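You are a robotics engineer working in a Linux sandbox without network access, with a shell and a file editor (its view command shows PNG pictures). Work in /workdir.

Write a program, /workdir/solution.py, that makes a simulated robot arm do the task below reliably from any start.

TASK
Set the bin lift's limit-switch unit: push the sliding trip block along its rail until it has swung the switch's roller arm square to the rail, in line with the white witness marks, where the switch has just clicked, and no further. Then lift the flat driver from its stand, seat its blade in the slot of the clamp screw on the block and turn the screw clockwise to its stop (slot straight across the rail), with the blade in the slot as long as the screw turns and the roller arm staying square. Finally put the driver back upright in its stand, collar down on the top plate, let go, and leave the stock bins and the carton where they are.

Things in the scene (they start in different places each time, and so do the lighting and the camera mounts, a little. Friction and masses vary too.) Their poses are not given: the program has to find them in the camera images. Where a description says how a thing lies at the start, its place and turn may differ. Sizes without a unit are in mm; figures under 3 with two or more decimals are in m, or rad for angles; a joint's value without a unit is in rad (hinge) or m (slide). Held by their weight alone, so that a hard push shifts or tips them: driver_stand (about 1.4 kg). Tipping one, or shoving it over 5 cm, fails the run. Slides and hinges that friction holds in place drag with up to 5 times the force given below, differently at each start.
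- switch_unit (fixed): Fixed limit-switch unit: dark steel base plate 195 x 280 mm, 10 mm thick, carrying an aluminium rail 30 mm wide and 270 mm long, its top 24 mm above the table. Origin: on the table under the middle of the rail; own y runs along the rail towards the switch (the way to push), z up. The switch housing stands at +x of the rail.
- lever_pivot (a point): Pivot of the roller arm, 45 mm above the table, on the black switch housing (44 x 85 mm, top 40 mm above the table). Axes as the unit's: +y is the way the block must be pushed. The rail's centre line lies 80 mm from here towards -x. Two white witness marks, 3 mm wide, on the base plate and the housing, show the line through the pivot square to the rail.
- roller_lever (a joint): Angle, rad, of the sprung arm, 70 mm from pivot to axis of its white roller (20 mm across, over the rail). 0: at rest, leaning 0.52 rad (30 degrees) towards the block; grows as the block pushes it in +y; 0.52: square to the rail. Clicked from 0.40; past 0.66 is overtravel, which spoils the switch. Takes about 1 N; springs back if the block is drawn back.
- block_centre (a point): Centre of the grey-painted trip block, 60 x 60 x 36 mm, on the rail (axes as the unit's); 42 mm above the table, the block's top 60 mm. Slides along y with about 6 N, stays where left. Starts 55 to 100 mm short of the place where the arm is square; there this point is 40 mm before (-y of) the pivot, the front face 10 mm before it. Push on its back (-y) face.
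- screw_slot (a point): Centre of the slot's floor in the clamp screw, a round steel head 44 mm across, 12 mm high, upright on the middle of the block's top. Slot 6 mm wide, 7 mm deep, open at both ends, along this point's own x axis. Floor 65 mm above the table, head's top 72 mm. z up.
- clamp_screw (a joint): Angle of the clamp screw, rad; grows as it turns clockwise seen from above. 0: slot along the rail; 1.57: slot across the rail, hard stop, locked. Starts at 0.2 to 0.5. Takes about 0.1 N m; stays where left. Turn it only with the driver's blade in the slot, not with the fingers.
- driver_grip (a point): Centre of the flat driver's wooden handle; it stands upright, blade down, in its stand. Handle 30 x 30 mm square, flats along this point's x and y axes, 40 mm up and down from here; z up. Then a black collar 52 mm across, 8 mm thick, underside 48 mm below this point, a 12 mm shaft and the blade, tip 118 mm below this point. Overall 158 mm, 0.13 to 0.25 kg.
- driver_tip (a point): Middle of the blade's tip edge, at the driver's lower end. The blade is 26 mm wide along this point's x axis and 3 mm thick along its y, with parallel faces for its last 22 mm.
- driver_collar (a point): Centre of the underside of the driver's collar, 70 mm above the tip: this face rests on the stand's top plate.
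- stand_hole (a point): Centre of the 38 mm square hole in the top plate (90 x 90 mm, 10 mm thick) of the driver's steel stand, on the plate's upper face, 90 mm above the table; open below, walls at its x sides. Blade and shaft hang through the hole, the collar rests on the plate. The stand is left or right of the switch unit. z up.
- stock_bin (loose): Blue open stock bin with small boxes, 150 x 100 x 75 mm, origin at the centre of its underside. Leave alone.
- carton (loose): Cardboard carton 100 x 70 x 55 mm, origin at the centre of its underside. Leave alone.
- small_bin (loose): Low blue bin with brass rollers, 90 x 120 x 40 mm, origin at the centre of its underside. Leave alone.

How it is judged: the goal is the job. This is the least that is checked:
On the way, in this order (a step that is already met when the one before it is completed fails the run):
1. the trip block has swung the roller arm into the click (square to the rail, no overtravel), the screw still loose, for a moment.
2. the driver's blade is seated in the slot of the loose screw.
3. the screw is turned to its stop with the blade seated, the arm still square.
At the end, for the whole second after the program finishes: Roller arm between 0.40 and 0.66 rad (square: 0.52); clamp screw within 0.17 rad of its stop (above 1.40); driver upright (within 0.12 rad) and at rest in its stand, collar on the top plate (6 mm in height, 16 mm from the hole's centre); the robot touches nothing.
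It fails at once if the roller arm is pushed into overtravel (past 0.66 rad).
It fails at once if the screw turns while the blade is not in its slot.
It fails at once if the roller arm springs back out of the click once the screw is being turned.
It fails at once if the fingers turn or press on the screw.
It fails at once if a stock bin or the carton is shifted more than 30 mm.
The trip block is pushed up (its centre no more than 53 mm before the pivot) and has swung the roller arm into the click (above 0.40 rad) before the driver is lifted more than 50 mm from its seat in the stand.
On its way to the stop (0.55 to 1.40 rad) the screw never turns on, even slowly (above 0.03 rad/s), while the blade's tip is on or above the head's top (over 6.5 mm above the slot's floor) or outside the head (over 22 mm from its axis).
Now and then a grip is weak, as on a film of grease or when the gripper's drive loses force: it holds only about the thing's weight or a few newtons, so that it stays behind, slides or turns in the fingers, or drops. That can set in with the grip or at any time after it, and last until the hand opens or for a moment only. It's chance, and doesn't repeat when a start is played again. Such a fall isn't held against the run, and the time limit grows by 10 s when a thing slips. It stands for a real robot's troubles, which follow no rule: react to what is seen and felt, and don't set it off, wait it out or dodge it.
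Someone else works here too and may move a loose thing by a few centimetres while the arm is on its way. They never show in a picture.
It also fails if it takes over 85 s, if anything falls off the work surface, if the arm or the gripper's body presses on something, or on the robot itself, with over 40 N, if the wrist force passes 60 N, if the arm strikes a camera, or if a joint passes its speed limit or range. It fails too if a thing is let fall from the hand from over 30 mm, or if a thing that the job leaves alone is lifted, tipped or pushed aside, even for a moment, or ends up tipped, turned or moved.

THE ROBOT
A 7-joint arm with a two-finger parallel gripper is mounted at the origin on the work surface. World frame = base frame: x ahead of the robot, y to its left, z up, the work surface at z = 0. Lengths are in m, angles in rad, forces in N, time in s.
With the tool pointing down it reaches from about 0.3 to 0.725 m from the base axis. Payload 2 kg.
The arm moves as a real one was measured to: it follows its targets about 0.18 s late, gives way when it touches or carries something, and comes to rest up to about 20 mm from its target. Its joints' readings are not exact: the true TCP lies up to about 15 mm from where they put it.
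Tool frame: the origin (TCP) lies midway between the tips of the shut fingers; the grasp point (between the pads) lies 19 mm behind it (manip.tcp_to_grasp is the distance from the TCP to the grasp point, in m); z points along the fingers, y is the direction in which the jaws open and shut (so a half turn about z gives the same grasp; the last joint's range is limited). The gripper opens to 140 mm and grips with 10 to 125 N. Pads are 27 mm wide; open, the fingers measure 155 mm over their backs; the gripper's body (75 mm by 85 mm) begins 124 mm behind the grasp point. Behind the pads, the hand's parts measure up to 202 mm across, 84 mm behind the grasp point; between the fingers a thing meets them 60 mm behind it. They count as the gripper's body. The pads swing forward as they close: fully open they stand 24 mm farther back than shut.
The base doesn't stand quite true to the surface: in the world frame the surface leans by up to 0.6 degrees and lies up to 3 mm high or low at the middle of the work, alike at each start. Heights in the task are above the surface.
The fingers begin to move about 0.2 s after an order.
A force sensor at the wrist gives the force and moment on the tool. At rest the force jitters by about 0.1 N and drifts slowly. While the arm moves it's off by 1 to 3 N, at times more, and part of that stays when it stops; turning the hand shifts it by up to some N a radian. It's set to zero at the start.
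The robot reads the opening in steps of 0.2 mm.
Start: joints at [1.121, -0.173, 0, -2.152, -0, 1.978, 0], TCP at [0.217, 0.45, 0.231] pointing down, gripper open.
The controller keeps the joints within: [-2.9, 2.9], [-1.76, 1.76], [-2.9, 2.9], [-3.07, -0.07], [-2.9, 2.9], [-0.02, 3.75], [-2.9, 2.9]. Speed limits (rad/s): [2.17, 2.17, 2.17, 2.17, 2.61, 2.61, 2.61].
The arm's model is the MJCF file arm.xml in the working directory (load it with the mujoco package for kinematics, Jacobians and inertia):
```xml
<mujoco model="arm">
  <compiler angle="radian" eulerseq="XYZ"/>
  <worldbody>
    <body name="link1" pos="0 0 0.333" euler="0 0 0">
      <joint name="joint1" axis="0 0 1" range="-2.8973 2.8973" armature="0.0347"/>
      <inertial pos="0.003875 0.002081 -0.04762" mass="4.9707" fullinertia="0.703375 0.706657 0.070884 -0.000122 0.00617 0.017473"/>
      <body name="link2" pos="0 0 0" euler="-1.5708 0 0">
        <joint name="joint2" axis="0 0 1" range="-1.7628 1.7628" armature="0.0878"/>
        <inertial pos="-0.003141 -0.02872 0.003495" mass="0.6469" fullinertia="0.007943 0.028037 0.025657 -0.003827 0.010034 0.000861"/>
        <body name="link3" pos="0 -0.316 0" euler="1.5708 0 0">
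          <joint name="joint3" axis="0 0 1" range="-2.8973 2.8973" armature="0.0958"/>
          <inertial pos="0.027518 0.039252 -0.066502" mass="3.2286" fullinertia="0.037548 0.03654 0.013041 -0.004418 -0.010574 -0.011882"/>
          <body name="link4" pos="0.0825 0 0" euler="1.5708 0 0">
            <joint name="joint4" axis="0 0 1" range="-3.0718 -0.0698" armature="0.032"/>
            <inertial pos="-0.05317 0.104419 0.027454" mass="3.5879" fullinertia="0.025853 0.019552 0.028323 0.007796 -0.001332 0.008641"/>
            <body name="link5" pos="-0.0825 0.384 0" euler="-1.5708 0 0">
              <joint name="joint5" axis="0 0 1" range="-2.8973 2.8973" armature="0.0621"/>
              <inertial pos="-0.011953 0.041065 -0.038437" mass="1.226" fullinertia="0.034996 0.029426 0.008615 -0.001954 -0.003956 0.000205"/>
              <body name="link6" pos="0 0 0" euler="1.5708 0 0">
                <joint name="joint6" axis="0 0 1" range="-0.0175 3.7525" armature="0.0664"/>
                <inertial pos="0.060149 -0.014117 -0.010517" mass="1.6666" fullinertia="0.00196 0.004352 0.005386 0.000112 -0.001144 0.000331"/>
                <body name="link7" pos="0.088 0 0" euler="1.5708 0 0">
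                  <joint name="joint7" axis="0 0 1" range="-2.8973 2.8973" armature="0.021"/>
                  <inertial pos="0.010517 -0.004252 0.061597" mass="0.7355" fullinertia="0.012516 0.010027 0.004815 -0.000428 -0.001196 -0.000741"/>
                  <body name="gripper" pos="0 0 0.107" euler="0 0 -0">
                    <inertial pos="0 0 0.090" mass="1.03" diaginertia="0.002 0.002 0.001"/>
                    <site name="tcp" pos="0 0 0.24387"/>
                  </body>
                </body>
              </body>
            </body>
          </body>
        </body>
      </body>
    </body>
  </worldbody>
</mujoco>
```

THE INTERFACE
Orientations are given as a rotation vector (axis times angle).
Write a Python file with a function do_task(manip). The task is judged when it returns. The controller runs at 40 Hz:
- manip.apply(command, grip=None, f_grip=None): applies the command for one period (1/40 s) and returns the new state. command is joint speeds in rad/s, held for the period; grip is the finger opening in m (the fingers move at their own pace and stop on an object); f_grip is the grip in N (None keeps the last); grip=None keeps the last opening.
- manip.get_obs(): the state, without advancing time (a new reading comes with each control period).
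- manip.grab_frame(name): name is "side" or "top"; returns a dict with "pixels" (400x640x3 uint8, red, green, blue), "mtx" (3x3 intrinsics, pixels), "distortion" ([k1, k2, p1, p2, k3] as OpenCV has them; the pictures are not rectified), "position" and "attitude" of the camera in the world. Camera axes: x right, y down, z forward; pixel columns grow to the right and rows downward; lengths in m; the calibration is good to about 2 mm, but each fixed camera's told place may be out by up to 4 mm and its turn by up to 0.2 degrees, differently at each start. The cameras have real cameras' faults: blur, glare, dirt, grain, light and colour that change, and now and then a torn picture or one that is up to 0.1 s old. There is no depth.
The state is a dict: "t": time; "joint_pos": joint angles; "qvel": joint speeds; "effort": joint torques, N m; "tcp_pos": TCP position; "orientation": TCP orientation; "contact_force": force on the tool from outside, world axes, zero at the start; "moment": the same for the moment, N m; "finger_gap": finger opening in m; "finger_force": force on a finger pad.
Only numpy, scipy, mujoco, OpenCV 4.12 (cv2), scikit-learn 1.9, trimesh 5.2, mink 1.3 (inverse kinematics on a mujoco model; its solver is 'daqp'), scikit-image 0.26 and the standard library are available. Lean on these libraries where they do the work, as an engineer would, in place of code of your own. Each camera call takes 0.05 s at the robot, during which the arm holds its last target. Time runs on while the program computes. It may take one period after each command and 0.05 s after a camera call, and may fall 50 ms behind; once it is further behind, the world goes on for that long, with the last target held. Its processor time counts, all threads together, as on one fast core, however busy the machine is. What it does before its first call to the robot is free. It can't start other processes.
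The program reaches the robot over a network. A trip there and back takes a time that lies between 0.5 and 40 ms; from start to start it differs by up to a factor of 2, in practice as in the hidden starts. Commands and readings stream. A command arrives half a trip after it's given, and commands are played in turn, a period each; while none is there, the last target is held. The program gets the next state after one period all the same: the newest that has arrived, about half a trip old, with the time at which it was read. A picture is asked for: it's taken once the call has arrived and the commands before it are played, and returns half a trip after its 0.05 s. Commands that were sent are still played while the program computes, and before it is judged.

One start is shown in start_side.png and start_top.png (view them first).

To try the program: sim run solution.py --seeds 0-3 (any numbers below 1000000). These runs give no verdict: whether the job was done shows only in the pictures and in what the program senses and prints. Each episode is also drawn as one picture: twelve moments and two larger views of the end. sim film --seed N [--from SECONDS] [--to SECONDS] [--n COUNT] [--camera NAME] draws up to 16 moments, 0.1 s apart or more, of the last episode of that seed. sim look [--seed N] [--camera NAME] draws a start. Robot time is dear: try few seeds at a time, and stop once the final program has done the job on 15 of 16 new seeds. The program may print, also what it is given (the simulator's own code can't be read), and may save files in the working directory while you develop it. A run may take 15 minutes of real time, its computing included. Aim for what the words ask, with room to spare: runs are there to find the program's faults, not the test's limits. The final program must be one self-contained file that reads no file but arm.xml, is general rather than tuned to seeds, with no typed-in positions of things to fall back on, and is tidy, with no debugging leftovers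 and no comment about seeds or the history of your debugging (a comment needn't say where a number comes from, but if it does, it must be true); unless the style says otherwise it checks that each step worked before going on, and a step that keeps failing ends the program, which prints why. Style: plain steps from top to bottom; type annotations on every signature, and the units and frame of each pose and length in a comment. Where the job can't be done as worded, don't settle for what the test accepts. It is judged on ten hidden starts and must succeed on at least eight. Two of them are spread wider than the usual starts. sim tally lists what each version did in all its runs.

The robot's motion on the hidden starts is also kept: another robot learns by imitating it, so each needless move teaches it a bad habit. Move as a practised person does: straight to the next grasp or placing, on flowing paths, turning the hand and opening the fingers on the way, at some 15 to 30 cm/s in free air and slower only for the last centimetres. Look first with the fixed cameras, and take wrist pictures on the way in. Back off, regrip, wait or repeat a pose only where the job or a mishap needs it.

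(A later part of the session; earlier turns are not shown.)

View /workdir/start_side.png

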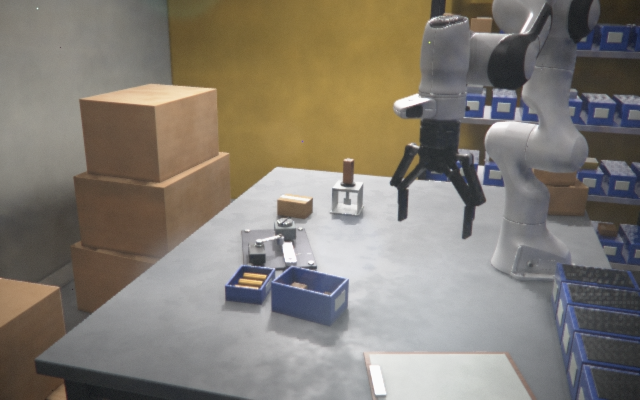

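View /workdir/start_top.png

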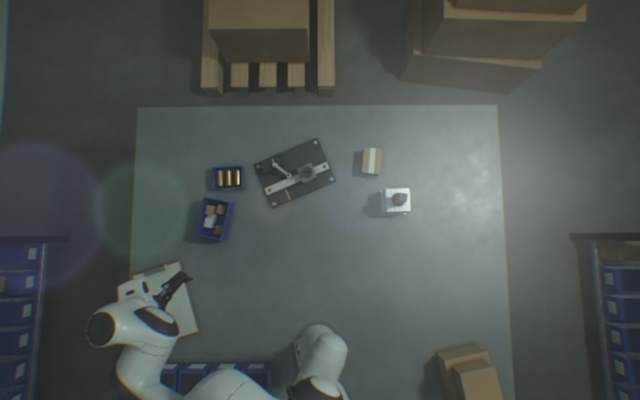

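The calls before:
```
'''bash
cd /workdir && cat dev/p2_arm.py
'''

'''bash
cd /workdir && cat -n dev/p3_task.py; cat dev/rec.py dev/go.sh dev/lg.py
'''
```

```text


# ---------------------------------------------------------------- moving the arm

DT = 1 / 40  # s, control period
FAST = 0.29  # m/s, in free air
Leg = tuple[Array, float]  # a pose to make for (base) and the speed (m/s) at which to do so


def flowing_path(start: Array, legs: Sequence[Leg]) -> Array:
    """A pose (base) for each control period: the legs at their speeds, smoothed over time to round the corners."""
    poses, times = [start], [0.0]
    for pose, speed in legs:
        step = pose - poses[-1]
        poses.append(pose)
        times.append(times[-1] + max(np.linalg.norm(step[:3]) / speed, abs(step[3]) / 1.3, 1e-3))
    width = round((0.25 + 1.2 * max(speed for _, speed in legs)) / DT)
    window = np.hanning(width + 2)[1:-1]
    ticks = np.arange(2 - width, times[-1] / DT + width) * DT
    return np.transpose([np.convolve(np.interp(ticks, times, values), window / window.sum(), "valid")
                         for values in np.transpose(poses)])


class Linkage:
    """The arm's model, posed with the hand pointing down."""

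    def __init__(self, model: mujoco.MjModel, joints: Array) -> None:
        self.model = model
        self.configuration = mink.Configuration(model, joints)
        self.data = self.configuration.data
        self.tcp_task = mink.FrameTask("tcp", "site", position_cost=1.0, orientation_cost=0.5)
        self.elbow_task = mink.PostureTask(model, cost=[0, 0, 0.01, 0, 0, 0, 0])
        self.elbow_task.set_target(np.zeros(7))
        self.limits = [mink.ConfigurationLimit(model, min_distance_from_limits=0.08)]

    def solve(self, pose: Array, rounds: int = 2) -> Array:
        """Pose the model at a pose (base) of the TCP, starting from its last one. Returns the joint angles (rad)."""
        attitude = Rotation.from_euler("xz", (np.pi, pose[3])).as_quat(scalar_first=True)
        self.tcp_task.set_target(mink.SE3.from_rotation_and_translation(mink.SO3(attitude), pose[:3]))
        for _ in range(rounds):
            step = mink.solve_ik(self.configuration, [self.tcp_task, self.elbow_task], 1.0, "daqp", 1e-5,
                                 limits=self.limits)
            self.configuration.integrate_inplace(step, min(1.0, 0.5 / (abs(step).max() + 1e-9)))
        mujoco.mj_forward(self.model, self.data)
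        return self.configuration.q

    def jacobian(self, point: Array) -> Array:
        """Jacobian (6 x 7) of a point (m, base) that moves with the hand."""
        result = np.zeros((6, 7))
        mujoco.mj_jac(self.model, self.data, result[:3], result[3:], point, self.model.body("gripper").id)
        return result


class Arm:
    """Makes the soft, sticky arm follow a reference pose of the TCP (m, rad; base).

    The robot pulls its joints to their targets with springs and dampers. Each target is set ahead of
    the reference by as much as damping, inertia, friction and the load on the tool will hold it back.
    """
    JOINT_STIFFNESS = np.diag([40.0, 30, 50, 25, 35, 25, 10])  # N m/rad
    JOINT_DAMPING = np.diag([4.0, 6, 5, 5, 3, 2, 1])  # N m s/rad
    FLANGE_STIFFNESS = np.diag([400.0] * 3 + [15.0] * 3)  # N/m, N m/rad
    FLANGE_DAMPING = np.diag([37.0] * 3 + [2.0] * 3)  # N s/m, N m s/rad
    FRICTION = np.array([0.76, 1.10, 0.72, 1.02, 0.84, 0.56, 0.51])  # N m
    BIAS = np.array([-0.40, -0.93, -0.21, 0.68, -0.04, -0.14, -0.04])  # N m
    DELAY = 4.6  # periods from a command until the readings show it

    def __init__(self, manip: Any) -> None:
        self.manip = manip
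        self.model = mujoco.MjModel.from_xml_path("arm.xml")
        self.state = manip.get_obs()
        self.target = self.state["joint_pos"].copy()
        self.linkage = Linkage(self.model, self.target)
        self.past = deque([self.target.copy()] * 8, maxlen=8)  # joint references, newest first
        self.reference = np.append(self.state["tcp_pos"], self.target[0] - self.target[6])
        self.travel = np.zeros(4)  # the reference's last step
        self.speed, self.acceleration, self.sliding, self.trim = np.zeros((4, 7))
        self.push, self.pushing = np.zeros((2, 3))  # N, base: force for the TCP to exert, and the same smoothed
        self.soft = np.zeros(3, bool)  # base axes along which the TCP may be held off its reference
        self.force, self.moment = np.zeros((2, 3))  # N, N m, base: smoothed load on the tool
        self.gap, self.squeeze = 0.140, 60.0  # m, N: orders to the fingers
        self.resuming = 0  # periods for which the readings will still show a pause

    @property
    def pose(self) -> Array:
        """Measured pose of the TCP (m, rad; base)."""
        x_axis = Rotation.from_rotvec(self.state["orientation"]).apply((1, 0, 0))
        return np.append(self.state["tcp_pos"], nearest(np.arctan2(x_axis[1], x_axis[0]), self.reference[3], 2 * np.pi))

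    def beyond(self, reach: float) -> Array:
        """Measured pose (base) of the point that lies reach (m) beyond the TCP, along the fingers."""
        return self.pose + np.append(Rotation.from_rotvec(self.state["orientation"]).apply((0, 0, reach)), 0.0)

    def look(self, camera: str, shift: Array | float = 0.0, count: int = 1) -> Picture:
        """The mean of count pictures from a fixed camera, whose told pose is corrected by shift (pixels)."""
        frames = [self.manip.grab_frame(camera) for _ in range(count)]
        self.state, self.resuming = self.manip.get_obs(), 4
        balls = [("link5", (0, 0.05, z), 0.085) for z in (-0.3, -0.2, -0.1, 0.0)]  # m, in the link's frame
        balls += [("link7", (0, 0, z), 0.075) for z in (-0.04, 0.06, 0.16)]
        balls += [("gripper", (0, 0, z), 0.04 + self.state["finger_gap"] / 2) for z in (0.13, 0.20)]
        links = [self.linkage.data.body(name) for name, _, _ in balls]
        return Picture(frames, shift, np.array([(*(link.xpos + link.xmat.reshape(3, 3) @ centre), radius)
                                                for link, (_, centre, radius) in zip(links, balls)]))

    def step(self, pose: Array) -> None:
        """Run one control period, with the reference moving on to a pose (base)."""
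        self.travel, self.reference = pose - self.reference, pose.copy()
        joints, data = self.linkage.solve(pose), self.linkage.data
        flange, tcp = self.linkage.jacobian(data.body("gripper").xpos), self.linkage.jacobian(pose[:3])
        speed = (joints - self.past[0]) / DT
        self.acceleration += 0.7 * (np.clip((speed - self.speed) / DT, -6, 6) - self.acceleration)
        self.speed = speed
        self.past.appendleft(joints)

        late, share = int(self.DELAY), self.DELAY % 1
        error = (1 - share) * self.past[late] + share * self.past[late + 1] - self.state["joint_pos"]
        error -= np.linalg.pinv(tcp)[:, :3] @ (self.soft * (tcp[:3] @ error))
        if self.resuming:
            self.resuming -= 1
            error[:] = 0
        haste = np.linalg.norm(tcp[:3] @ self.state["qvel"]) / 0.06
        self.trim += 2.5 * DT * error / (1 + haste ** 2)
        self.sliding += 0.5 * (np.tanh((speed + 4 * error) / 0.006) - self.sliding)
        self.pushing += 0.4 * (self.push - self.pushing)

        inertia = np.zeros(7)
        mujoco.mj_mulM(self.model, data, inertia, self.acceleration)
        torque = (inertia + (self.JOINT_DAMPING + flange.T @ self.FLANGE_DAMPING @ flange) @ speed
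                  + 0.85 * self.FRICTION * self.sliding + self.BIAS + tcp[:3].T @ self.pushing)
        lead = np.linalg.solve(self.JOINT_STIFFNESS + flange.T @ self.FLANGE_STIFFNESS @ flange, torque)
        wanted = np.clip(joints + lead + self.trim + 0.4 * error, *(self.model.jnt_range + (0.02, -0.02)).T)
        command = np.clip((wanted - self.target) / DT, -2.0, 2.0)
        self.target += command * DT
        self.state = self.manip.apply(command, grip=self.gap, f_grip=self.squeeze)
        self.force = (self.force + self.state["contact_force"]) / 2
        self.moment = (self.moment + self.state["moment"]) / 2

    def give_way(self) -> None:
        """Stop pressing on whatever is in the way, by taking the measured pose as the reference."""
        self.reference = self.pose
        self.past.extend([self.linkage.solve(self.reference)] * 8)
        self.speed, self.acceleration, self.trim = np.zeros((3, 7))
        self.push[:], self.soft[:] = 0, False
        for _ in range(10):
            self.step(self.reference)

    def follow(self, path: Sequence[Array], until: Callable[[], bool] | None = None) -> bool:
        """Run through poses (base), one a period; True if until cut that short. A knock raises Mishap."""
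        limit = 12 + np.linalg.norm(self.force)  # N
        for pose in path:
            self.step(pose)
            if until and until():
                return True
            if np.linalg.norm(self.force) > limit:
                self.give_way()
                raise Mishap("the hand ran into something")
        return False

    def move(self, legs: Sequence[Leg], until: Callable[[], bool] | None = None) -> bool:
        """Run through legs in one flowing move; True if until cut it short."""
        return self.follow(flowing_path(self.reference, legs), until)

    def hold(self, seconds: float, until: Callable[[], bool] | None = None) -> bool:
        """Stay in place; True if until cut that short."""
        for _ in range(round(seconds / DT)):
            self.step(self.reference)
            if until and until():
                return True
        return False

    def brake(self) -> None:
        """Bring a move that was cut short smoothly to rest."""
        self.follow(self.reference + np.cumsum(np.linspace(0.9, 0, 8))[:, None] * self.travel)
```

```text
     1	
     2	
     3	# ---------------------------------------------------------------- what is known of the cell
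     4	
     5	TRIES = 4
     6	REACH = 0.091  # m from the TCP to the blade's tip, with the handle gripped deep
     7	OPEN = 0.075  # m, opening with which the fingers pass the handle
     8	SQUEEZE = 70.0  # N
     9	WEIGHT = 1.9  # N, of the driver
    10	CLEAR = 0.212  # m above the table: the TCP passes over the driver in its stand
    11	HOVER = 0.012  # m above the screw's head, where the blade is aimed
    12	LOCKED = 1.43  # rad: a screw seen beyond this angle is at its stop
    13	PLAY = 0.115  # rad that the blade turns each way in the slot before it bears
    14	
    15	
    16	class Offset:
    17	    """Kalman estimate of base less scene, for the TCP and for points on the hand's axis.
    18	
    19	    Its parts are the errors of the readings of joints 1 to 6 (rad) and a shift of the scene (m).
    20	    They start from this arm's usual values.
    21	    """
    22	
    23	    def __init__(self, arm: Arm) -> None:
    24	        self.linkage = Linkage(arm.model, arm.state["joint_pos"])
    25	        self.parts = np.array([-1.2, 0.7, -1.3, 7.5, -9.7, 7.5, -0.6, -2.7, -1.2]) / 1000
    26	        self.spread = np.diag(np.array([0.004] * 6 + [0.003, 0.003, 0.002]) ** 2)
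    27	
    28	    def mix(self, pose: Array, reach: float) -> Array:
    29	        """Matrix that makes a pose step of the parts, for the point reach (m) below a pose of the TCP."""
    30	        self.linkage.solve(np.append(pose[:3], np.arctan2(pose[1], pose[0])), 6)
    31	        by_joints = self.linkage.jacobian((pose - reach * UP)[:3])[:3, :6]
    32	        return np.vstack([np.hstack([by_joints, np.eye(3)]), np.zeros(9)])
    33	
    34	    def near(self, pose: Array, reach: float = 0.0) -> Array:
    35	        """The offset, as a pose step, of the point reach (m) below a pose (scene or base) of the TCP."""
    36	        return self.mix(pose, reach) @ self.parts
    37	
    38	    def learn(self, pose: Array, offset: Array, ways: Array, noise: float, reach: float = 0.0) -> None:
    39	        """Take in that point's offset, measured along unit ways and good to noise (m)."""
    40	        rows = ways @ self.mix(pose, reach)
    41	        gain = self.spread @ rows.T @ np.linalg.inv(rows @ self.spread @ rows.T + np.eye(len(rows)) * noise ** 2)
    42	        self.parts += gain @ (ways @ offset - rows @ self.parts)
    43	        self.spread -= gain @ rows @ self.spread
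    44	
    45	
    46	@dataclass
    47	class Cell:
    48	    """What has been seen and felt so far."""
    49	    unit: Array  # pose, scene
    50	    along: float  # m, y of the block's centre in the unit's frame
    51	    screw: float  # rad
    52	    stand: Array  # pose, scene
    53	    driver: Array  # pose of the driver as it hung in its stand, scene
    54	    grasp: Array  # pose of the TCP at which it was taken from there, base
    55	    lookout: Array  # pose of the TCP at which the arm hides none of these, base
    56	    shift: Array  # pixels that bring the side camera into line with the top one
    57	    top: Picture  # taken with the arm at the lookout
    58	    side: Picture  # likewise
    59	    offset: Offset
    60	    reach: float = REACH  # m from the TCP to the tip of the driver in the hand, tool z
    61	    aside: float = 0.0  # m from the hand's axis to that tip, tool x
    62	
    63	    @property
    64	    def block(self) -> Array:
    65	        """Pose (scene) of the point on the table under the block's centre."""
    66	        return moved(self.unit, y=self.along)
    67	
    68	    @property
    69	    def rail(self) -> Array:
    70	        """Pose step of 1 m along the rail (scene and base)."""
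    71	        return moved(self.unit, y=1.0) - self.unit
    72	
    73	    def base(self, pose: Array, reach: float = 0.0) -> Array:
    74	        """The TCP's pose (base) at which the point reach (m) below it is at a pose (scene)."""
    75	        return pose + reach * UP + self.offset.near(pose + reach * UP, reach)
    76	
    77	    def mouth(self) -> Array:
    78	        """The TCP's pose (base) at which the blade's tip is in the mouth of the slot."""
    79	        slot = moved(self.block, z=HEAD_TOP, yaw=np.pi / 2 - self.screw)
    80	        slot[3] = nearest(slot[3], np.arctan2(slot[1], slot[0]) + 1.2 - self.screw)
    81	        return self.base(slot, self.reach)
    82	
    83	    def move_stand(self, step: Array) -> None:
    84	        """Note that the stand has been moved by a pose step (scene)."""
    85	        print(f"The stand has been moved by {1000 * np.linalg.norm(step):.0f} mm.")
    86	        self.stand, self.driver, self.grasp = self.stand + step, self.driver + step, self.grasp + step
    87	
    88	
    89	# ---------------------------------------------------------------- step 1: look
    90	
    91	def survey(arm: Arm) -> Cell:
    92	    """Find the unit, its block and screw, the stand and the driver, and see where the fingers really are."""
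    93	    top, side = arm.look("top", count=2), arm.look("side", count=2)
    94	    unit, screw = rough_unit(top), 0.35
    95	    along = find_block(top, unit, screw, -0.104, 0.030)
    96	    unit = fit(top, lambda p: at(UNIT, p) + moving_parts(p, along, screw), unit, ON_TABLE, rounds=14)
    97	    along = find_block(top, unit, screw, along - 0.012, along + 0.013)
    98	    screw = find_slot(top, moved(unit, y=along))
    99	    stand, driver = find_stand(top, side, unit)
   100	
   101	    switch = UNIT + moving_parts(np.zeros(4), along, screw)
   102	    seen = spot(side, switch, unit, 0.020, at(STAND, stand) + at(DRIVER, driver))
   103	    shift = side.project(seen[:3]) - side.project(unit[:3])
   104	    side.centre += shift
   105	    offset = Offset(arm)
   106	    seen = spot(side, hand(arm.state["finger_gap"]), arm.pose - offset.near(arm.pose), 0.016)
   107	    offset.learn(seen, arm.pose - seen, side.across(seen), 0.002, -0.04)
   108	    print(f"The block is {1000 * (BLOCK_SET - along):.0f} mm short, the screw at {screw:.2f} rad.")
   109	    return Cell(unit, along, screw, stand, driver, driver + REACH * UP, arm.reference, shift, top, side, offset)
   110	
   111	
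   112	def check_switch(arm: Arm, cell: Cell) -> float | None:
   113	    """See from above where the block is, and return the screw's angle (rad); None if the arm hides them."""
   114	    top = arm.look("top")
   115	    if top.hides(cell.block + HEAD_TOP * UP):
   116	        return None
   117	    cell.along = find_block(top, cell.unit, cell.screw, cell.along - 0.032, cell.along + 0.017)
   118	    return find_slot(top, cell.block)
   119	
   120	
   121	# ---------------------------------------------------------------- step 2: push the block
   122	
   123	def touch_block(arm: Arm, cell: Cell) -> Array:
   124	    """Bring the edges of the shut fingers up to the block's back face. Returns the force (N, base) just before."""
   125	    touch = moved(cell.block, y=-0.0435, z=0.042, yaw=np.pi / 2)  # scene
   126	    touch[3] = nearest(touch[3], np.arctan2(touch[1], touch[0]) + 1.0)
   127	    behind = cell.base(touch) - 0.022 * cell.rail
   128	    way = behind - arm.reference
   129	    past_driver = ((cell.driver - arm.reference)[:2] @ way[:2] + 0.13 * np.hypot(*way[:2])) / (way[:2] @ way[:2])
   130	    crest = arm.reference + np.clip(past_driver, 0.1, 0.75) * way * (1, 1, 0, 1)
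   131	    before = deque([arm.force], maxlen=12)
   132	
   133	    def touched() -> bool:
   134	        before.append(arm.force)
   135	        return arm.pose[2] < behind[2] + 0.01 and (before[0] - arm.state["contact_force"]) @ cell.rail[:3] > 3.2
   136	
   137	    arm.gap = 0.0
   138	    if not arm.move([(crest, FAST), (behind + 0.07 * UP, FAST), (behind, 0.16), (behind + 0.05 * cell.rail, 0.03)],
   139	                    touched):
   140	        raise Mishap("the fingers did not meet the block")
   141	    cell.offset.learn(touch, arm.pose - touch, cell.rail[None], 0.0008, -0.01)
   142	    return np.median(before, axis=0)
   143	
   144	
   145	def push_block(arm: Arm, cell: Cell) -> None:
   146	    """Push the block along its rail by the distance that was seen to be missing."""
   147	    idle = touch_block(arm, cell)
   148	    goal = arm.pose @ cell.rail + BLOCK_SET - cell.along  # m along the rail, base
   149	    arm.soft[:] = True
   150	    speed = 0.03  # m/s
   151	    for _ in range(round(8 / DT)):
   152	        drag = (idle - arm.force) @ cell.rail[:3]
   153	        left = goal - arm.pose @ cell.rail - speed * Arm.DELAY * DT
   154	        if left < 0 or drag > 45:
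   155	            break
   156	        lead = (arm.reference - arm.pose) @ cell.rail
   157	        speed += 0.3 * (min(0.075, 0.010 + 3 * left) * np.clip((0.025 - lead) / 0.012, 0, 1) - speed)
   158	        arm.push[:] = max(0.95 * drag, 5.0) * cell.rail[:3]
   159	        arm.step(arm.reference + speed * DT * cell.rail)
   160	    if left > 0.003:
   161	        arm.give_way()
   162	        raise Mishap("the block did not slide all the way")
   163	    arm.push[:] = 0
   164	    cell.along = BLOCK_SET
   165	
   166	
   167	# ---------------------------------------------------------------- step 3: take the driver
   168	
   169	def slipping(arm: Arm) -> bool:
   170	    """Whether the fingers have lost their firm hold on the handle's flats."""
   171	    return arm.state["finger_force"] < 0.6 * SQUEEZE or not 0.026 < arm.state["finger_gap"] < 0.033
   172	
   173	
   174	def holding(arm: Arm) -> bool:
   175	    """Whether the fingers are shut on something, however weakly."""
   176	    return arm.gap == 0 and arm.state["finger_gap"] > 0.022
   177	
   178	
   179	def check_held(arm: Arm) -> None:
   180	    """Raise Mishap if the driver is gone from the hand."""
   181	    if not holding(arm):
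   182	        raise Mishap("the driver slipped out of the fingers")
   183	
   184	
   185	def close_on_handle(arm: Arm) -> bool:
   186	    """Shut the fingers; True once they hold the handle firmly."""
   187	    arm.gap, arm.squeeze = 0.0, SQUEEZE
   188	    return arm.hold(1.0, lambda: not slipping(arm)) and not arm.hold(0.05, lambda: slipping(arm))
   189	
   190	
   191	def reach_over_driver(arm: Arm, cell: Cell) -> None:
   192	    """Draw back from the block and go over the driver, turning and opening the hand on the way."""
   193	    above = cell.base(cell.driver + (CLEAR - TIP_AT_REST) * UP)
   194	    back = arm.reference - 0.007 * cell.rail + 0.003 * UP
   195	    risen = back + (0.13 - back[2]) * UP
   196	    crest = (back + above) / 2
   197	    crest[2] = above[2] + 0.005
   198	
   199	    def open_when_clear() -> bool:
   200	        if arm.pose[2] > 0.065:
   201	            arm.gap, arm.soft[:] = OPEN, False
   202	        return False
   203	
   204	    away = [(back, 0.05), (risen, FAST), (crest, FAST)] if back[2] < 0.13 else []
   205	    arm.move([*away, (above, FAST)], open_when_clear)
   206	
   207	
   208	def aim_fingers(arm: Arm, cell: Cell) -> bool:
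   209	    """Work out the grasp from a picture of the fingers over the handle; False if the stand has moved."""
   210	    side = arm.look("side", cell.shift)
   211	    fingers = spot(side, hand(OPEN), arm.pose - cell.offset.near(arm.pose), 0.008)
   212	    cover = ignored(at(hand(OPEN), fingers))
   213	    step = best_step(side, at(DRIVER[2:], cell.driver) + cover, cell.stand + 0.12 * UP, steps_within(0.06, np.eye(4)[:2]))
   214	    if handle_contrast(side, cell.stand + step) < 0.015:
   215	        raise Mishap("the driver is not where it was")
   216	    DEBUG('step',1e3*step[:2],1e3*side.across(fingers)@step)
   217	    if np.linalg.norm(side.across(fingers) @ step) > 0.010:
   218	        cell.move_stand(step)
   219	        return False
   220	    stand = at(STAND, cell.stand + step) + cover
   221	    driver = fit(side, lambda p: at(DRIVER, p), cell.driver + step,
   222	                 np.vstack([0.002 * side.across(fingers), (0, 0, 0, 0.15)]), stand)
   223	    as_thought, crosswise = misfits(side, [at(DRIVER, moved(driver, yaw=yaw)) for yaw in (0, np.pi / 2)], stand)
   224	    DEBUG('take',cell.stand,cell.driver[3],'side yaw',driver[3].round(2),crosswise-as_thought,'innov',1e3*side.across(fingers)@(arm.pose-fingers+driver-cell.driver-cell.offset.near(fingers,-.025)))
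   225	    cell.offset.learn(fingers, arm.pose - fingers + driver - cell.driver, side.across(fingers), 0.0012, -0.025)
   226	    yaw = (cell.driver[3] + 2 * driver[3]) / 3 + np.pi / 2 * (crosswise < as_thought - 10)
   227	    cell.driver[3] = nearest(yaw, arm.reference[3])
   228	    cell.grasp, cell.reach, cell.aside = cell.base(cell.driver + REACH * UP + 0.025 * UP, -0.025), REACH, 0.0
   229	    return True
   230	
   231	
   232	def take_driver(arm: Arm, cell: Cell) -> None:
   233	    """Grip the handle across the blade's thickness, which puts the blade midway between the jaws.
   234	
   235	    While the fingers close, the top camera checks the roller arm.
   236	    """
   237	    for _ in range(TRIES):
   238	        reach_over_driver(arm, cell)
   239	        if aim_fingers(arm, cell):
   240	            break
   241	    else:
   242	        raise StepFailed("the stand keeps moving")
   243	    grasp = cell.grasp
   244	
   245	    def close_on_arrival() -> bool:
   246	        if arm.reference[2] < grasp[2] + 0.002:
   247	            arm.gap, arm.squeeze = 0.0, SQUEEZE
   248	        return False
   249	
   250	    arm.move([(grasp + 0.07 * UP, 0.18), (grasp, 0.18)], close_on_arrival)
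   251	    screw = check_switch(arm, cell)
   252	    DEBUG('block',cell.along,screw)
   253	    if screw is not None:
   254	        cell.screw = (cell.screw + screw) / 2 if abs(screw - cell.screw) < 0.15 else screw
   255	    if cell.along < BLOCK_SET - 0.006:
   256	        raise Mishap("the roller arm is short of the marks")
   257	    if cell.along > BLOCK_SET + 0.012:
   258	        raise StepFailed("the roller arm is past the marks")
   259	    if not close_on_handle(arm):
   260	        regrip(arm, grasp)
   261	
   262	
   263	def regrip(arm: Arm, pose: Array) -> None:
   264	    """With the driver resting on something, ease the fingers open and close them again at a pose (base)."""
   265	    print("The grip is weak: gripping again.")
   266	    for opening in (0.038, 0.044, 0.052):
   267	        check_held(arm)
   268	        arm.gap, arm.push[:] = opening, 0
   269	        arm.hold(1.0, lambda: arm.state["finger_gap"] > opening - 0.001)
   270	        arm.move([(pose, 0.1)])
   271	        if close_on_handle(arm):
   272	            return
   273	    raise StepFailed("the fingers do not hold the driver")
   274	
   275	
   276	def lower(arm: Arm, legs: Sequence[Leg], slow_from: float) -> tuple[bool, Array]:
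   277	    """Follow legs down until the driver rests on something, which is felt for below the height slow_from (m, base).
   278	
< truncated lines 279-326 >
...linalg.norm((arm.pose - goal)[:2]) < 0.015
   327	        return near and arm.force[2] - before[0] > (3.0 if arm.travel[2] > -0.04 * DT else 6.0)
   328	
   329	    start, before, reach = arm.reference, deque(maxlen=10), cell.reach
   330	    for _ in range(TRIES):
   331	        arm.push[:], arm.soft[:] = (0, 0, WEIGHT), False
   332	        if not arm.move([*lift, (goal + over * UP, FAST), *descent(goal)], lambda: resting() or slipping(arm)):
   333	            return False
   334	        if not slipping(arm):
   335	            return True
   336	        arm.squeeze = 125.0
   337	        arm.brake()
   338	        if np.linalg.norm((arm.reference - start)[:2]) > 0.005:
   339	            break
   340	        check_held(arm)
   341	        lower(arm, [(np.append(start[:3], arm.reference[3]), 0.08)], -np.inf)
   342	        regrip(arm, np.append(start[:3], arm.reference[3]))
   343	    else:
   344	        raise StepFailed("the driver keeps staying behind")
   345	    print("The grip weakened on the way.")
   346	    if np.linalg.norm((arm.reference - goal)[:2]) > 0.005:
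   347	        arm.move([(goal + (over + 0.04) * UP, 0.2)], lambda: not holding(arm))
   348	        arm.brake()
   349	        look_at_driver(arm, cell, slipped=True)
   350	    return arm.move(descent(goal + (cell.reach - reach) * UP), resting)
   351	
   352	
   353	# ---------------------------------------------------------------- step 4: seat the blade
   354	
   355	def press(arm: Arm, idle: Array, newtons: float, pose: Array) -> Array:
   356	    """One period towards a pose (base), bearing down on the driver. Returns the force (N, base) beyond idle."""
   357	    arm.push[2] = np.clip(arm.push[2] + 3 * DT * (arm.force[2] - idle[2] - newtons), -8, 4)
   358	    arm.step(pose)
   359	    return arm.force - idle
   360	
   361	
   362	def aim_blade(arm: Arm, cell: Cell, slipped: bool) -> Array:
   363	    """The TCP's pose (base) with the blade's tip in the slot's mouth, from a picture of the driver over the block."""
   364	    side, seen, held = look_at_driver(arm, cell, slipped)
   365	    if not slipped:
   366	        side.behind[:] = 0
   367	        others = at(UNIT, cell.unit) + moving_parts(cell.unit, cell.along, cell.screw)[len(BLOCK):]
   368	        block = spot(side, BLOCK, cell.block, 0.0, others + held)
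   369	        DEBUG('aim innov',1e3*side.across(seen)@(arm.pose-seen+block-cell.block-cell.offset.near(seen)),'blk',1e3*side.across(seen)@(block-cell.block))
   370	        cell.offset.learn(seen, arm.pose - seen + block - cell.block, side.across(seen), 0.0008)
   371	    DEBUG('mouth',cell.screw,mouth=cell.mouth(),ways=np.vstack([side.across(seen),cell.rail]),reach=cell.reach)
   372	    return cell.mouth()
   373	
   374	
   375	def feel_for_slot(arm: Arm, cell: Cell, idle: Array) -> bool:
   376	    """Slide the blade to and fro over the head, a little farther each time; True once the slot has caught it."""
   377	    start, landed = arm.reference, arm.beyond(cell.reach)
   378	    sideways = moved(start, y=1.0) - start
   379	    for goal, twist in ((0.003, 0.0), (-0.004, 0.0), (0.008, 0.05), (-0.009, -0.05), (0.012, -0.09), (-0.012, 0.09)):
   380	        way = np.sign(goal) * sideways
   381	        for _ in range(round(4 / DT)):
   382	            gone = arm.beyond(cell.reach) - landed
   383	            if gone @ way > abs(goal) - 0.001:
   384	                break
   385	            turn = np.clip(start[3] + twist - arm.reference[3], -0.3 * DT, 0.3 * DT)
   386	            arm.push[:2] = 0.9 * way[:2]
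   387	            force = press(arm, idle, 4.0, arm.reference + 0.009 * DT * way + (0, 0, 0, turn))
   388	            if slipping(arm):
   389	                return False
   390	            if gone[2] < -0.0012 or force @ way[:3] < -3.0:
   391	                DEBUG('caught',goal,1e3*gone@sideways,1e3*gone[2],force)
   392	                return True
   393	    return False
   394	
   395	
   396	def seat_blade(arm: Arm, cell: Cell, mouth: Array) -> Array | None:
   397	    """Lower the blade into the slot. Returns the force (N, base) with the driver hanging free, or None on a miss."""
   398	    resting, idle = lower(arm, [(mouth + 0.005 * UP, 0.03), (mouth - 0.014 * UP, 0.022)], np.inf)
   399	    arm.soft[2] = True
   400	    top = arm.pose[2]
   401	    DEBUG('landed',resting,1e3*(arm.beyond(cell.reach)-mouth+cell.reach*UP)[:3]@turned(mouth[3]))
   402	    if not resting or slipping(arm):
   403	        return None
   404	    if top < mouth[2] - 0.6 * SLOT_DEPTH:
   405	        return idle
   406	    caught = feel_for_slot(arm, cell, idle)
   407	    arm.push[:2] = 0
   408	    if not caught:
   409	        return None
   410	    arm.soft[:] = True
   411	    floor = np.array([*arm.beyond(cell.reach)[:2], top - SLOT_DEPTH, arm.reference[3]])
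   412	    for tick in range(round(1.5 / DT)):
   413	        wiggle = 0.08 * np.sin(max(tick * DT - 0.4, 0) * 2 * np.pi)
   414	        press(arm, idle, 5.0, arm.reference + 0.2 * (floor + (0, 0, 0, wiggle) - arm.reference))
   415	        if arm.pose[2] < top - 0.8 * SLOT_DEPTH:
   416	            return None if slipping(arm) else idle
   417	    return idle if arm.pose[2] < mouth[2] - 0.002 else None
   418	
   419	
   420	# ---------------------------------------------------------------- step 5: turn the screw
   421	
   422	def turn_screw(arm: Arm, cell: Cell, idle: Array) -> bool:
   423	    """Turn clockwise, bearing down on the blade; True once the stop is felt with the slot across the rail."""
   424	    stop = nearest(cell.unit[3], arm.reference[3] - np.pi / 2 + cell.screw) - PLAY  # hand's yaw, rad
   425	    floor, zero, speed, moments = arm.pose[2], arm.moment[2], 0.0, []
   426	    arm.soft[:] = True
   427	    while arm.reference[3] > stop - 0.35:
   428	        speed += np.clip(np.clip(4 * (arm.reference[3] - stop), 0.25, 1.2) - speed, -0.12, 0.12)
   429	        press(arm, idle, 6.0, arm.reference - (0, 0, 0, speed * DT))
   430	        moments.append(arm.moment[2] - zero)
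   431	        left = arm.pose[3] - stop
   432	        if moments[-1] > 0.07:
   433	            cell.screw = max(cell.screw, min(np.pi / 2 - left, 1.39))
   434	        if slipping(arm):
   435	            arm.brake()
   436	            regrip(arm, np.array([*arm.beyond(cell.reach)[:2], floor, stop + np.pi / 2 - cell.screw + PLAY / 2]))
   437	            speed = 0.0
   438	        elif arm.pose[2] > floor + 0.003 or moments[-1] > min(np.median(moments) + 0.35 + 0.6 * (left > 0.2), 0.95):
   439	            DEBUG('stop',round(left,3),np.round([np.median(moments),moments[-1]],2),1e3*(arm.pose[2]-floor))
   440	            return left < 0.15 and arm.pose[2] < floor + 0.003
   441	    return False
   442	
   443	
   444	def out_of_slot(arm: Arm, cell: Cell) -> list[Leg]:
   445	    """Legs that take the twist off the blade and draw it out of the slot."""
   446	    free = np.array([*arm.beyond(cell.reach)[:2], arm.pose[2], arm.pose[3] + 0.08])
   447	    return [(free, 0.02), (free + 0.012 * UP, 0.07)]
   448	
   449	
   450	def lock_screw(arm: Arm, cell: Cell) -> None:
   451	    """Carry the driver to the screw, seat its blade and turn the screw to its stop."""
   452	    lift = [(arm.reference + max(CLEAR - arm.reference[2], 0.0) * UP, 0.22)]
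   453	    resting = carry(arm, cell, lift, cell.mouth() + HOVER * UP, 0.035)
   454	    for attempt in range(TRIES):
   455	        if resting and slipping(arm):
   456	            regrip(arm, np.array([*arm.reference[:2], cell.mouth()[2] - cell.reach + REACH, arm.reference[3]]))
   457	        if resting:
   458	            arm.push[:], arm.soft[:] = (0, 0, WEIGHT), False
   459	            arm.move([*out_of_slot(arm, cell), (arm.pose + 0.018 * UP, 0.07)])
   460	        mouth = aim_blade(arm, cell, slipped=resting or arm.squeeze > SQUEEZE)
   461	        idle, resting = seat_blade(arm, cell, mouth), True
   462	        if idle is not None and turn_screw(arm, cell, idle):
   463	            cell.screw = np.pi / 2
   464	            print("The screw is at its stop.")
   465	            return
   466	    raise StepFailed("the screw could not be turned to its stop")
   467	
   468	
   469	# ---------------------------------------------------------------- step 6: put the driver back
   470	
   471	def return_driver(arm: Arm, cell: Cell) -> None:
   472	    """Hang the driver where it was taken from, collar on the top plate, let go and lift the hand clear."""
   473	    top = arm.look("top")
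   474	    step = stand_step(cell.top, top, cell.stand)
   475	    if step.any() and not top.hides(cell.stand + 0.09 * UP):
   476	        cell.move_stand(step)
   477	    lift = out_of_slot(arm, cell)
   478	    lift.append((lift[0][0] + 0.06 * UP, 0.22))
   479	    yaw = cell.grasp[3] + np.clip(arm.reference[3] - cell.grasp[3], -0.5, 0.5)
   480	    for sidestep in (0.0, 0.007, -0.007, 0.013, -0.013):  # m along the blade, should it land on the plate
   481	        seat = moved(np.append(cell.grasp[:3], yaw), x=sidestep - cell.aside, z=cell.reach - REACH)
   482	        resting = carry(arm, cell, lift, seat + 0.006 * UP, 0.094, 0.025)
   483	        DEBUG('set',resting,1e3*(arm.pose-seat),arm.force)
   484	        check_held(arm)
   485	        if arm.pose[2] - cell.reach < cell.grasp[2] - REACH + 0.04:
   486	            break
   487	        arm.give_way()
   488	        lift = [(arm.reference + 0.015 * UP, 0.1)]
   489	    else:
   490	        raise StepFailed("the blade does not go through the stand's hole")
   491	    arm.gap, arm.push[:], arm.soft[:] = OPEN, 0, True
   492	    if not arm.hold(1.5, lambda: arm.state["finger_gap"] > 0.034):
   493	        raise StepFailed("the fingers do not open")
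   494	    arm.soft[:] = False
   495	    arm.move([(arm.reference + (CLEAR - arm.reference[2]) * UP, 0.25)])
   496	
   497	
   498	# ---------------------------------------------------------------- step 7: check the work
   499	
   500	def inspect(arm: Arm, cell: Cell) -> None:
   501	    """Check that the driver is in its stand and, unless the arm hides them, the roller arm and the screw."""
   502	    if handle_contrast(arm.look("side", cell.shift), cell.stand) < 0.015:
   503	        raise Mishap("the driver is not to be seen in its stand")
   504	    screw = check_switch(arm, cell)
   505	    if screw is None:
   506	        print("Done. The arm hides the switch, which was checked by feel only.")
   507	        return
   508	    cell.screw, lever = screw, SQUARE + (cell.along - BLOCK_SET) / 0.070
   509	    if not 0.40 < lever < 0.66:
   510	        raise StepFailed(f"the roller arm has ended up at {lever:.2f} rad")
   511	    if screw < LOCKED:
   512	        raise Mishap("the slot is not across the rail")
   513	    print(f"Done. The roller arm is at {lever:.2f} rad, the screw at {screw:.2f} rad.")
   514	
   515	
   516	def stand_back(arm: Arm, cell: Cell) -> None:
   517	    """After a mishap, lift the hand; unless it carries the driver, clear the cameras' view and look again."""
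   518	    if np.linalg.norm((arm.pose - cell.grasp)[:3]) < 0.02:
   519	        arm.gap = OPEN
   520	        arm.hold(0.4)
   521	    arm.push[:], arm.soft[:] = 0, False
   522	    risen = arm.reference + max(cell.lookout[2] - arm.reference[2], 0.02) * UP
   523	    if holding(arm):
   524	        arm.move([(risen, 0.2)])
   525	        return
   526	    arm.move([(risen, 0.2), (cell.lookout, FAST)])
   527	    cell.top, cell.side = arm.look("top"), arm.look("side", cell.shift)
   528	    cell.along = find_block(cell.top, cell.unit, cell.screw, -0.104, 0.040)
   529	    cell.screw = find_slot(cell.top, cell.block)
   530	    cell.stand, cell.driver = find_stand(cell.top, cell.side, cell.unit)
   531	
   532	
   533	def do_task(manip: Any) -> None:
   534	    """Do the job. After a mishap, carry on from the first step that is not done."""
   535	    arm = Arm(manip)
   536	    try:
   537	        cell = survey(arm)
   538	        for _ in range(TRIES):
   539	            try:
   540	                if cell.along < BLOCK_SET - 0.006:
   541	                    push_block(arm, cell)
   542	                if not holding(arm):
   543	                    take_driver(arm, cell)
   544	                if cell.screw < LOCKED:
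   545	                    lock_screw(arm, cell)
   546	                return_driver(arm, cell)
   547	                inspect(arm, cell)
   548	                return
   549	            except Mishap as mishap:
   550	                print(f"Mishap: {mishap}.")
   551	                stand_back(arm, cell)
   552	        raise StepFailed("there were too many mishaps")
   553	    except (StepFailed, Mishap) as failure:
   554	        print(f"Stopped: {failure}.")


_do_task = do_task
class _Rec:
    def __init__(s, m): s.m=m; s.log=[]; s.frames=[]; s.notes={}
    def get_obs(s):
        o=s.m.get_obs(); s.log.append((np.zeros(7),None,o)); return o
    def apply(s,c,grip=None,f_grip=None):
        o=s.m.apply(c,grip=grip,f_grip=f_grip); s.log.append((c,grip,o)); return o
    def grab_frame(s,n):
        f=s.m.grab_frame(n); s.frames.append((n,len(s.log)-1,f)); return f
def DEBUG(*a,**k):
    _r.notes[a[0]]=len(_r.log); _r.notes.update(k)
    print('%.2f'%_r.log[-1][2]['t'],*[np.round(x,4) if isinstance(x,float) else x for x in a])
    if a[0]=='stop':
        n=_r.notes;O=[l[2] for l in _r.log[n['landed']:] if l[2]['moment'][2]>.09 and l[2]['qvel'][6]>.15]
        R=Rotation.from_rotvec([o['orientation'] for o in O]).as_matrix();T=np.array([o['tcp_pos'] for o in O])+R[:,:,2]*n['reach'];y=np.arctan2(R[:,1,0],R[:,0,0])+.1
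        N=np.c_[-np.sin(y),np.cos(y)];c=np.r_[np.linalg.lstsq(N,(N*T[:,:2]).sum(1),rcond=None)[0],np.median(T[:,2])+.007+n['reach']]-n['mouth'][:3]
        print('   TRUE-aim u,v,rail',1e3*n['ways'][:,:3]@c,'slot frame',1e3*c@turned(n['mouth'][3]))
def do_task(manip):
    import pickle
    global _r
    np.set_printoptions(suppress=True,linewidth=200,precision=2)
    _r=_Rec(manip)
    try: _do_task(_wrap(_r))
    finally: pickle.dump((_r.log,_r.frames),open('/workdir/data/last.pkl','wb'))
_wrap=lambda r:r
cd /workdir; cat dev/p0_head.py dev/p1_vision.py dev/p2_arm.py dev/p3_task.py > solution.py; cat solution.py dev/rec.py > dev/trial.py
for s in "$@"; do sim run dev/trial.py --seeds $s | grep -v '^1 run\|printed:'; mv data/last.pkl data/run$s.pkl; done
import sys;from common import *
np.set_printoptions(precision=2,suppress=True,linewidth=200,floatmode='fixed',sign=' ')
log,fr=pickle.load(open(f'/workdir/data/run{sys.argv[1]}.pkl','rb'));a,b,k=map(float,sys.argv[2:5]);reach=float(sys.argv[5]) if len(sys.argv)>5 else 0
for c,g,o in [l for l in log if a<=l[2]['t']<=b][::int(k)]:
    R=Rot.from_rotvec(o['orientation']).as_matrix()
    print('%.2f'%o['t'],(o['tcp_pos']+R[:,2]*reach)*1e3,'tilt%',R[:2,2]*100,'yaw %.3f'%np.arctan2(R[1,0],R[0,0]),o['contact_force'],o['moment'],'%.1f %.0f'%(o['finger_gap']*1e3,o['finger_force']),'%.2f'%abs(c).max())
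```

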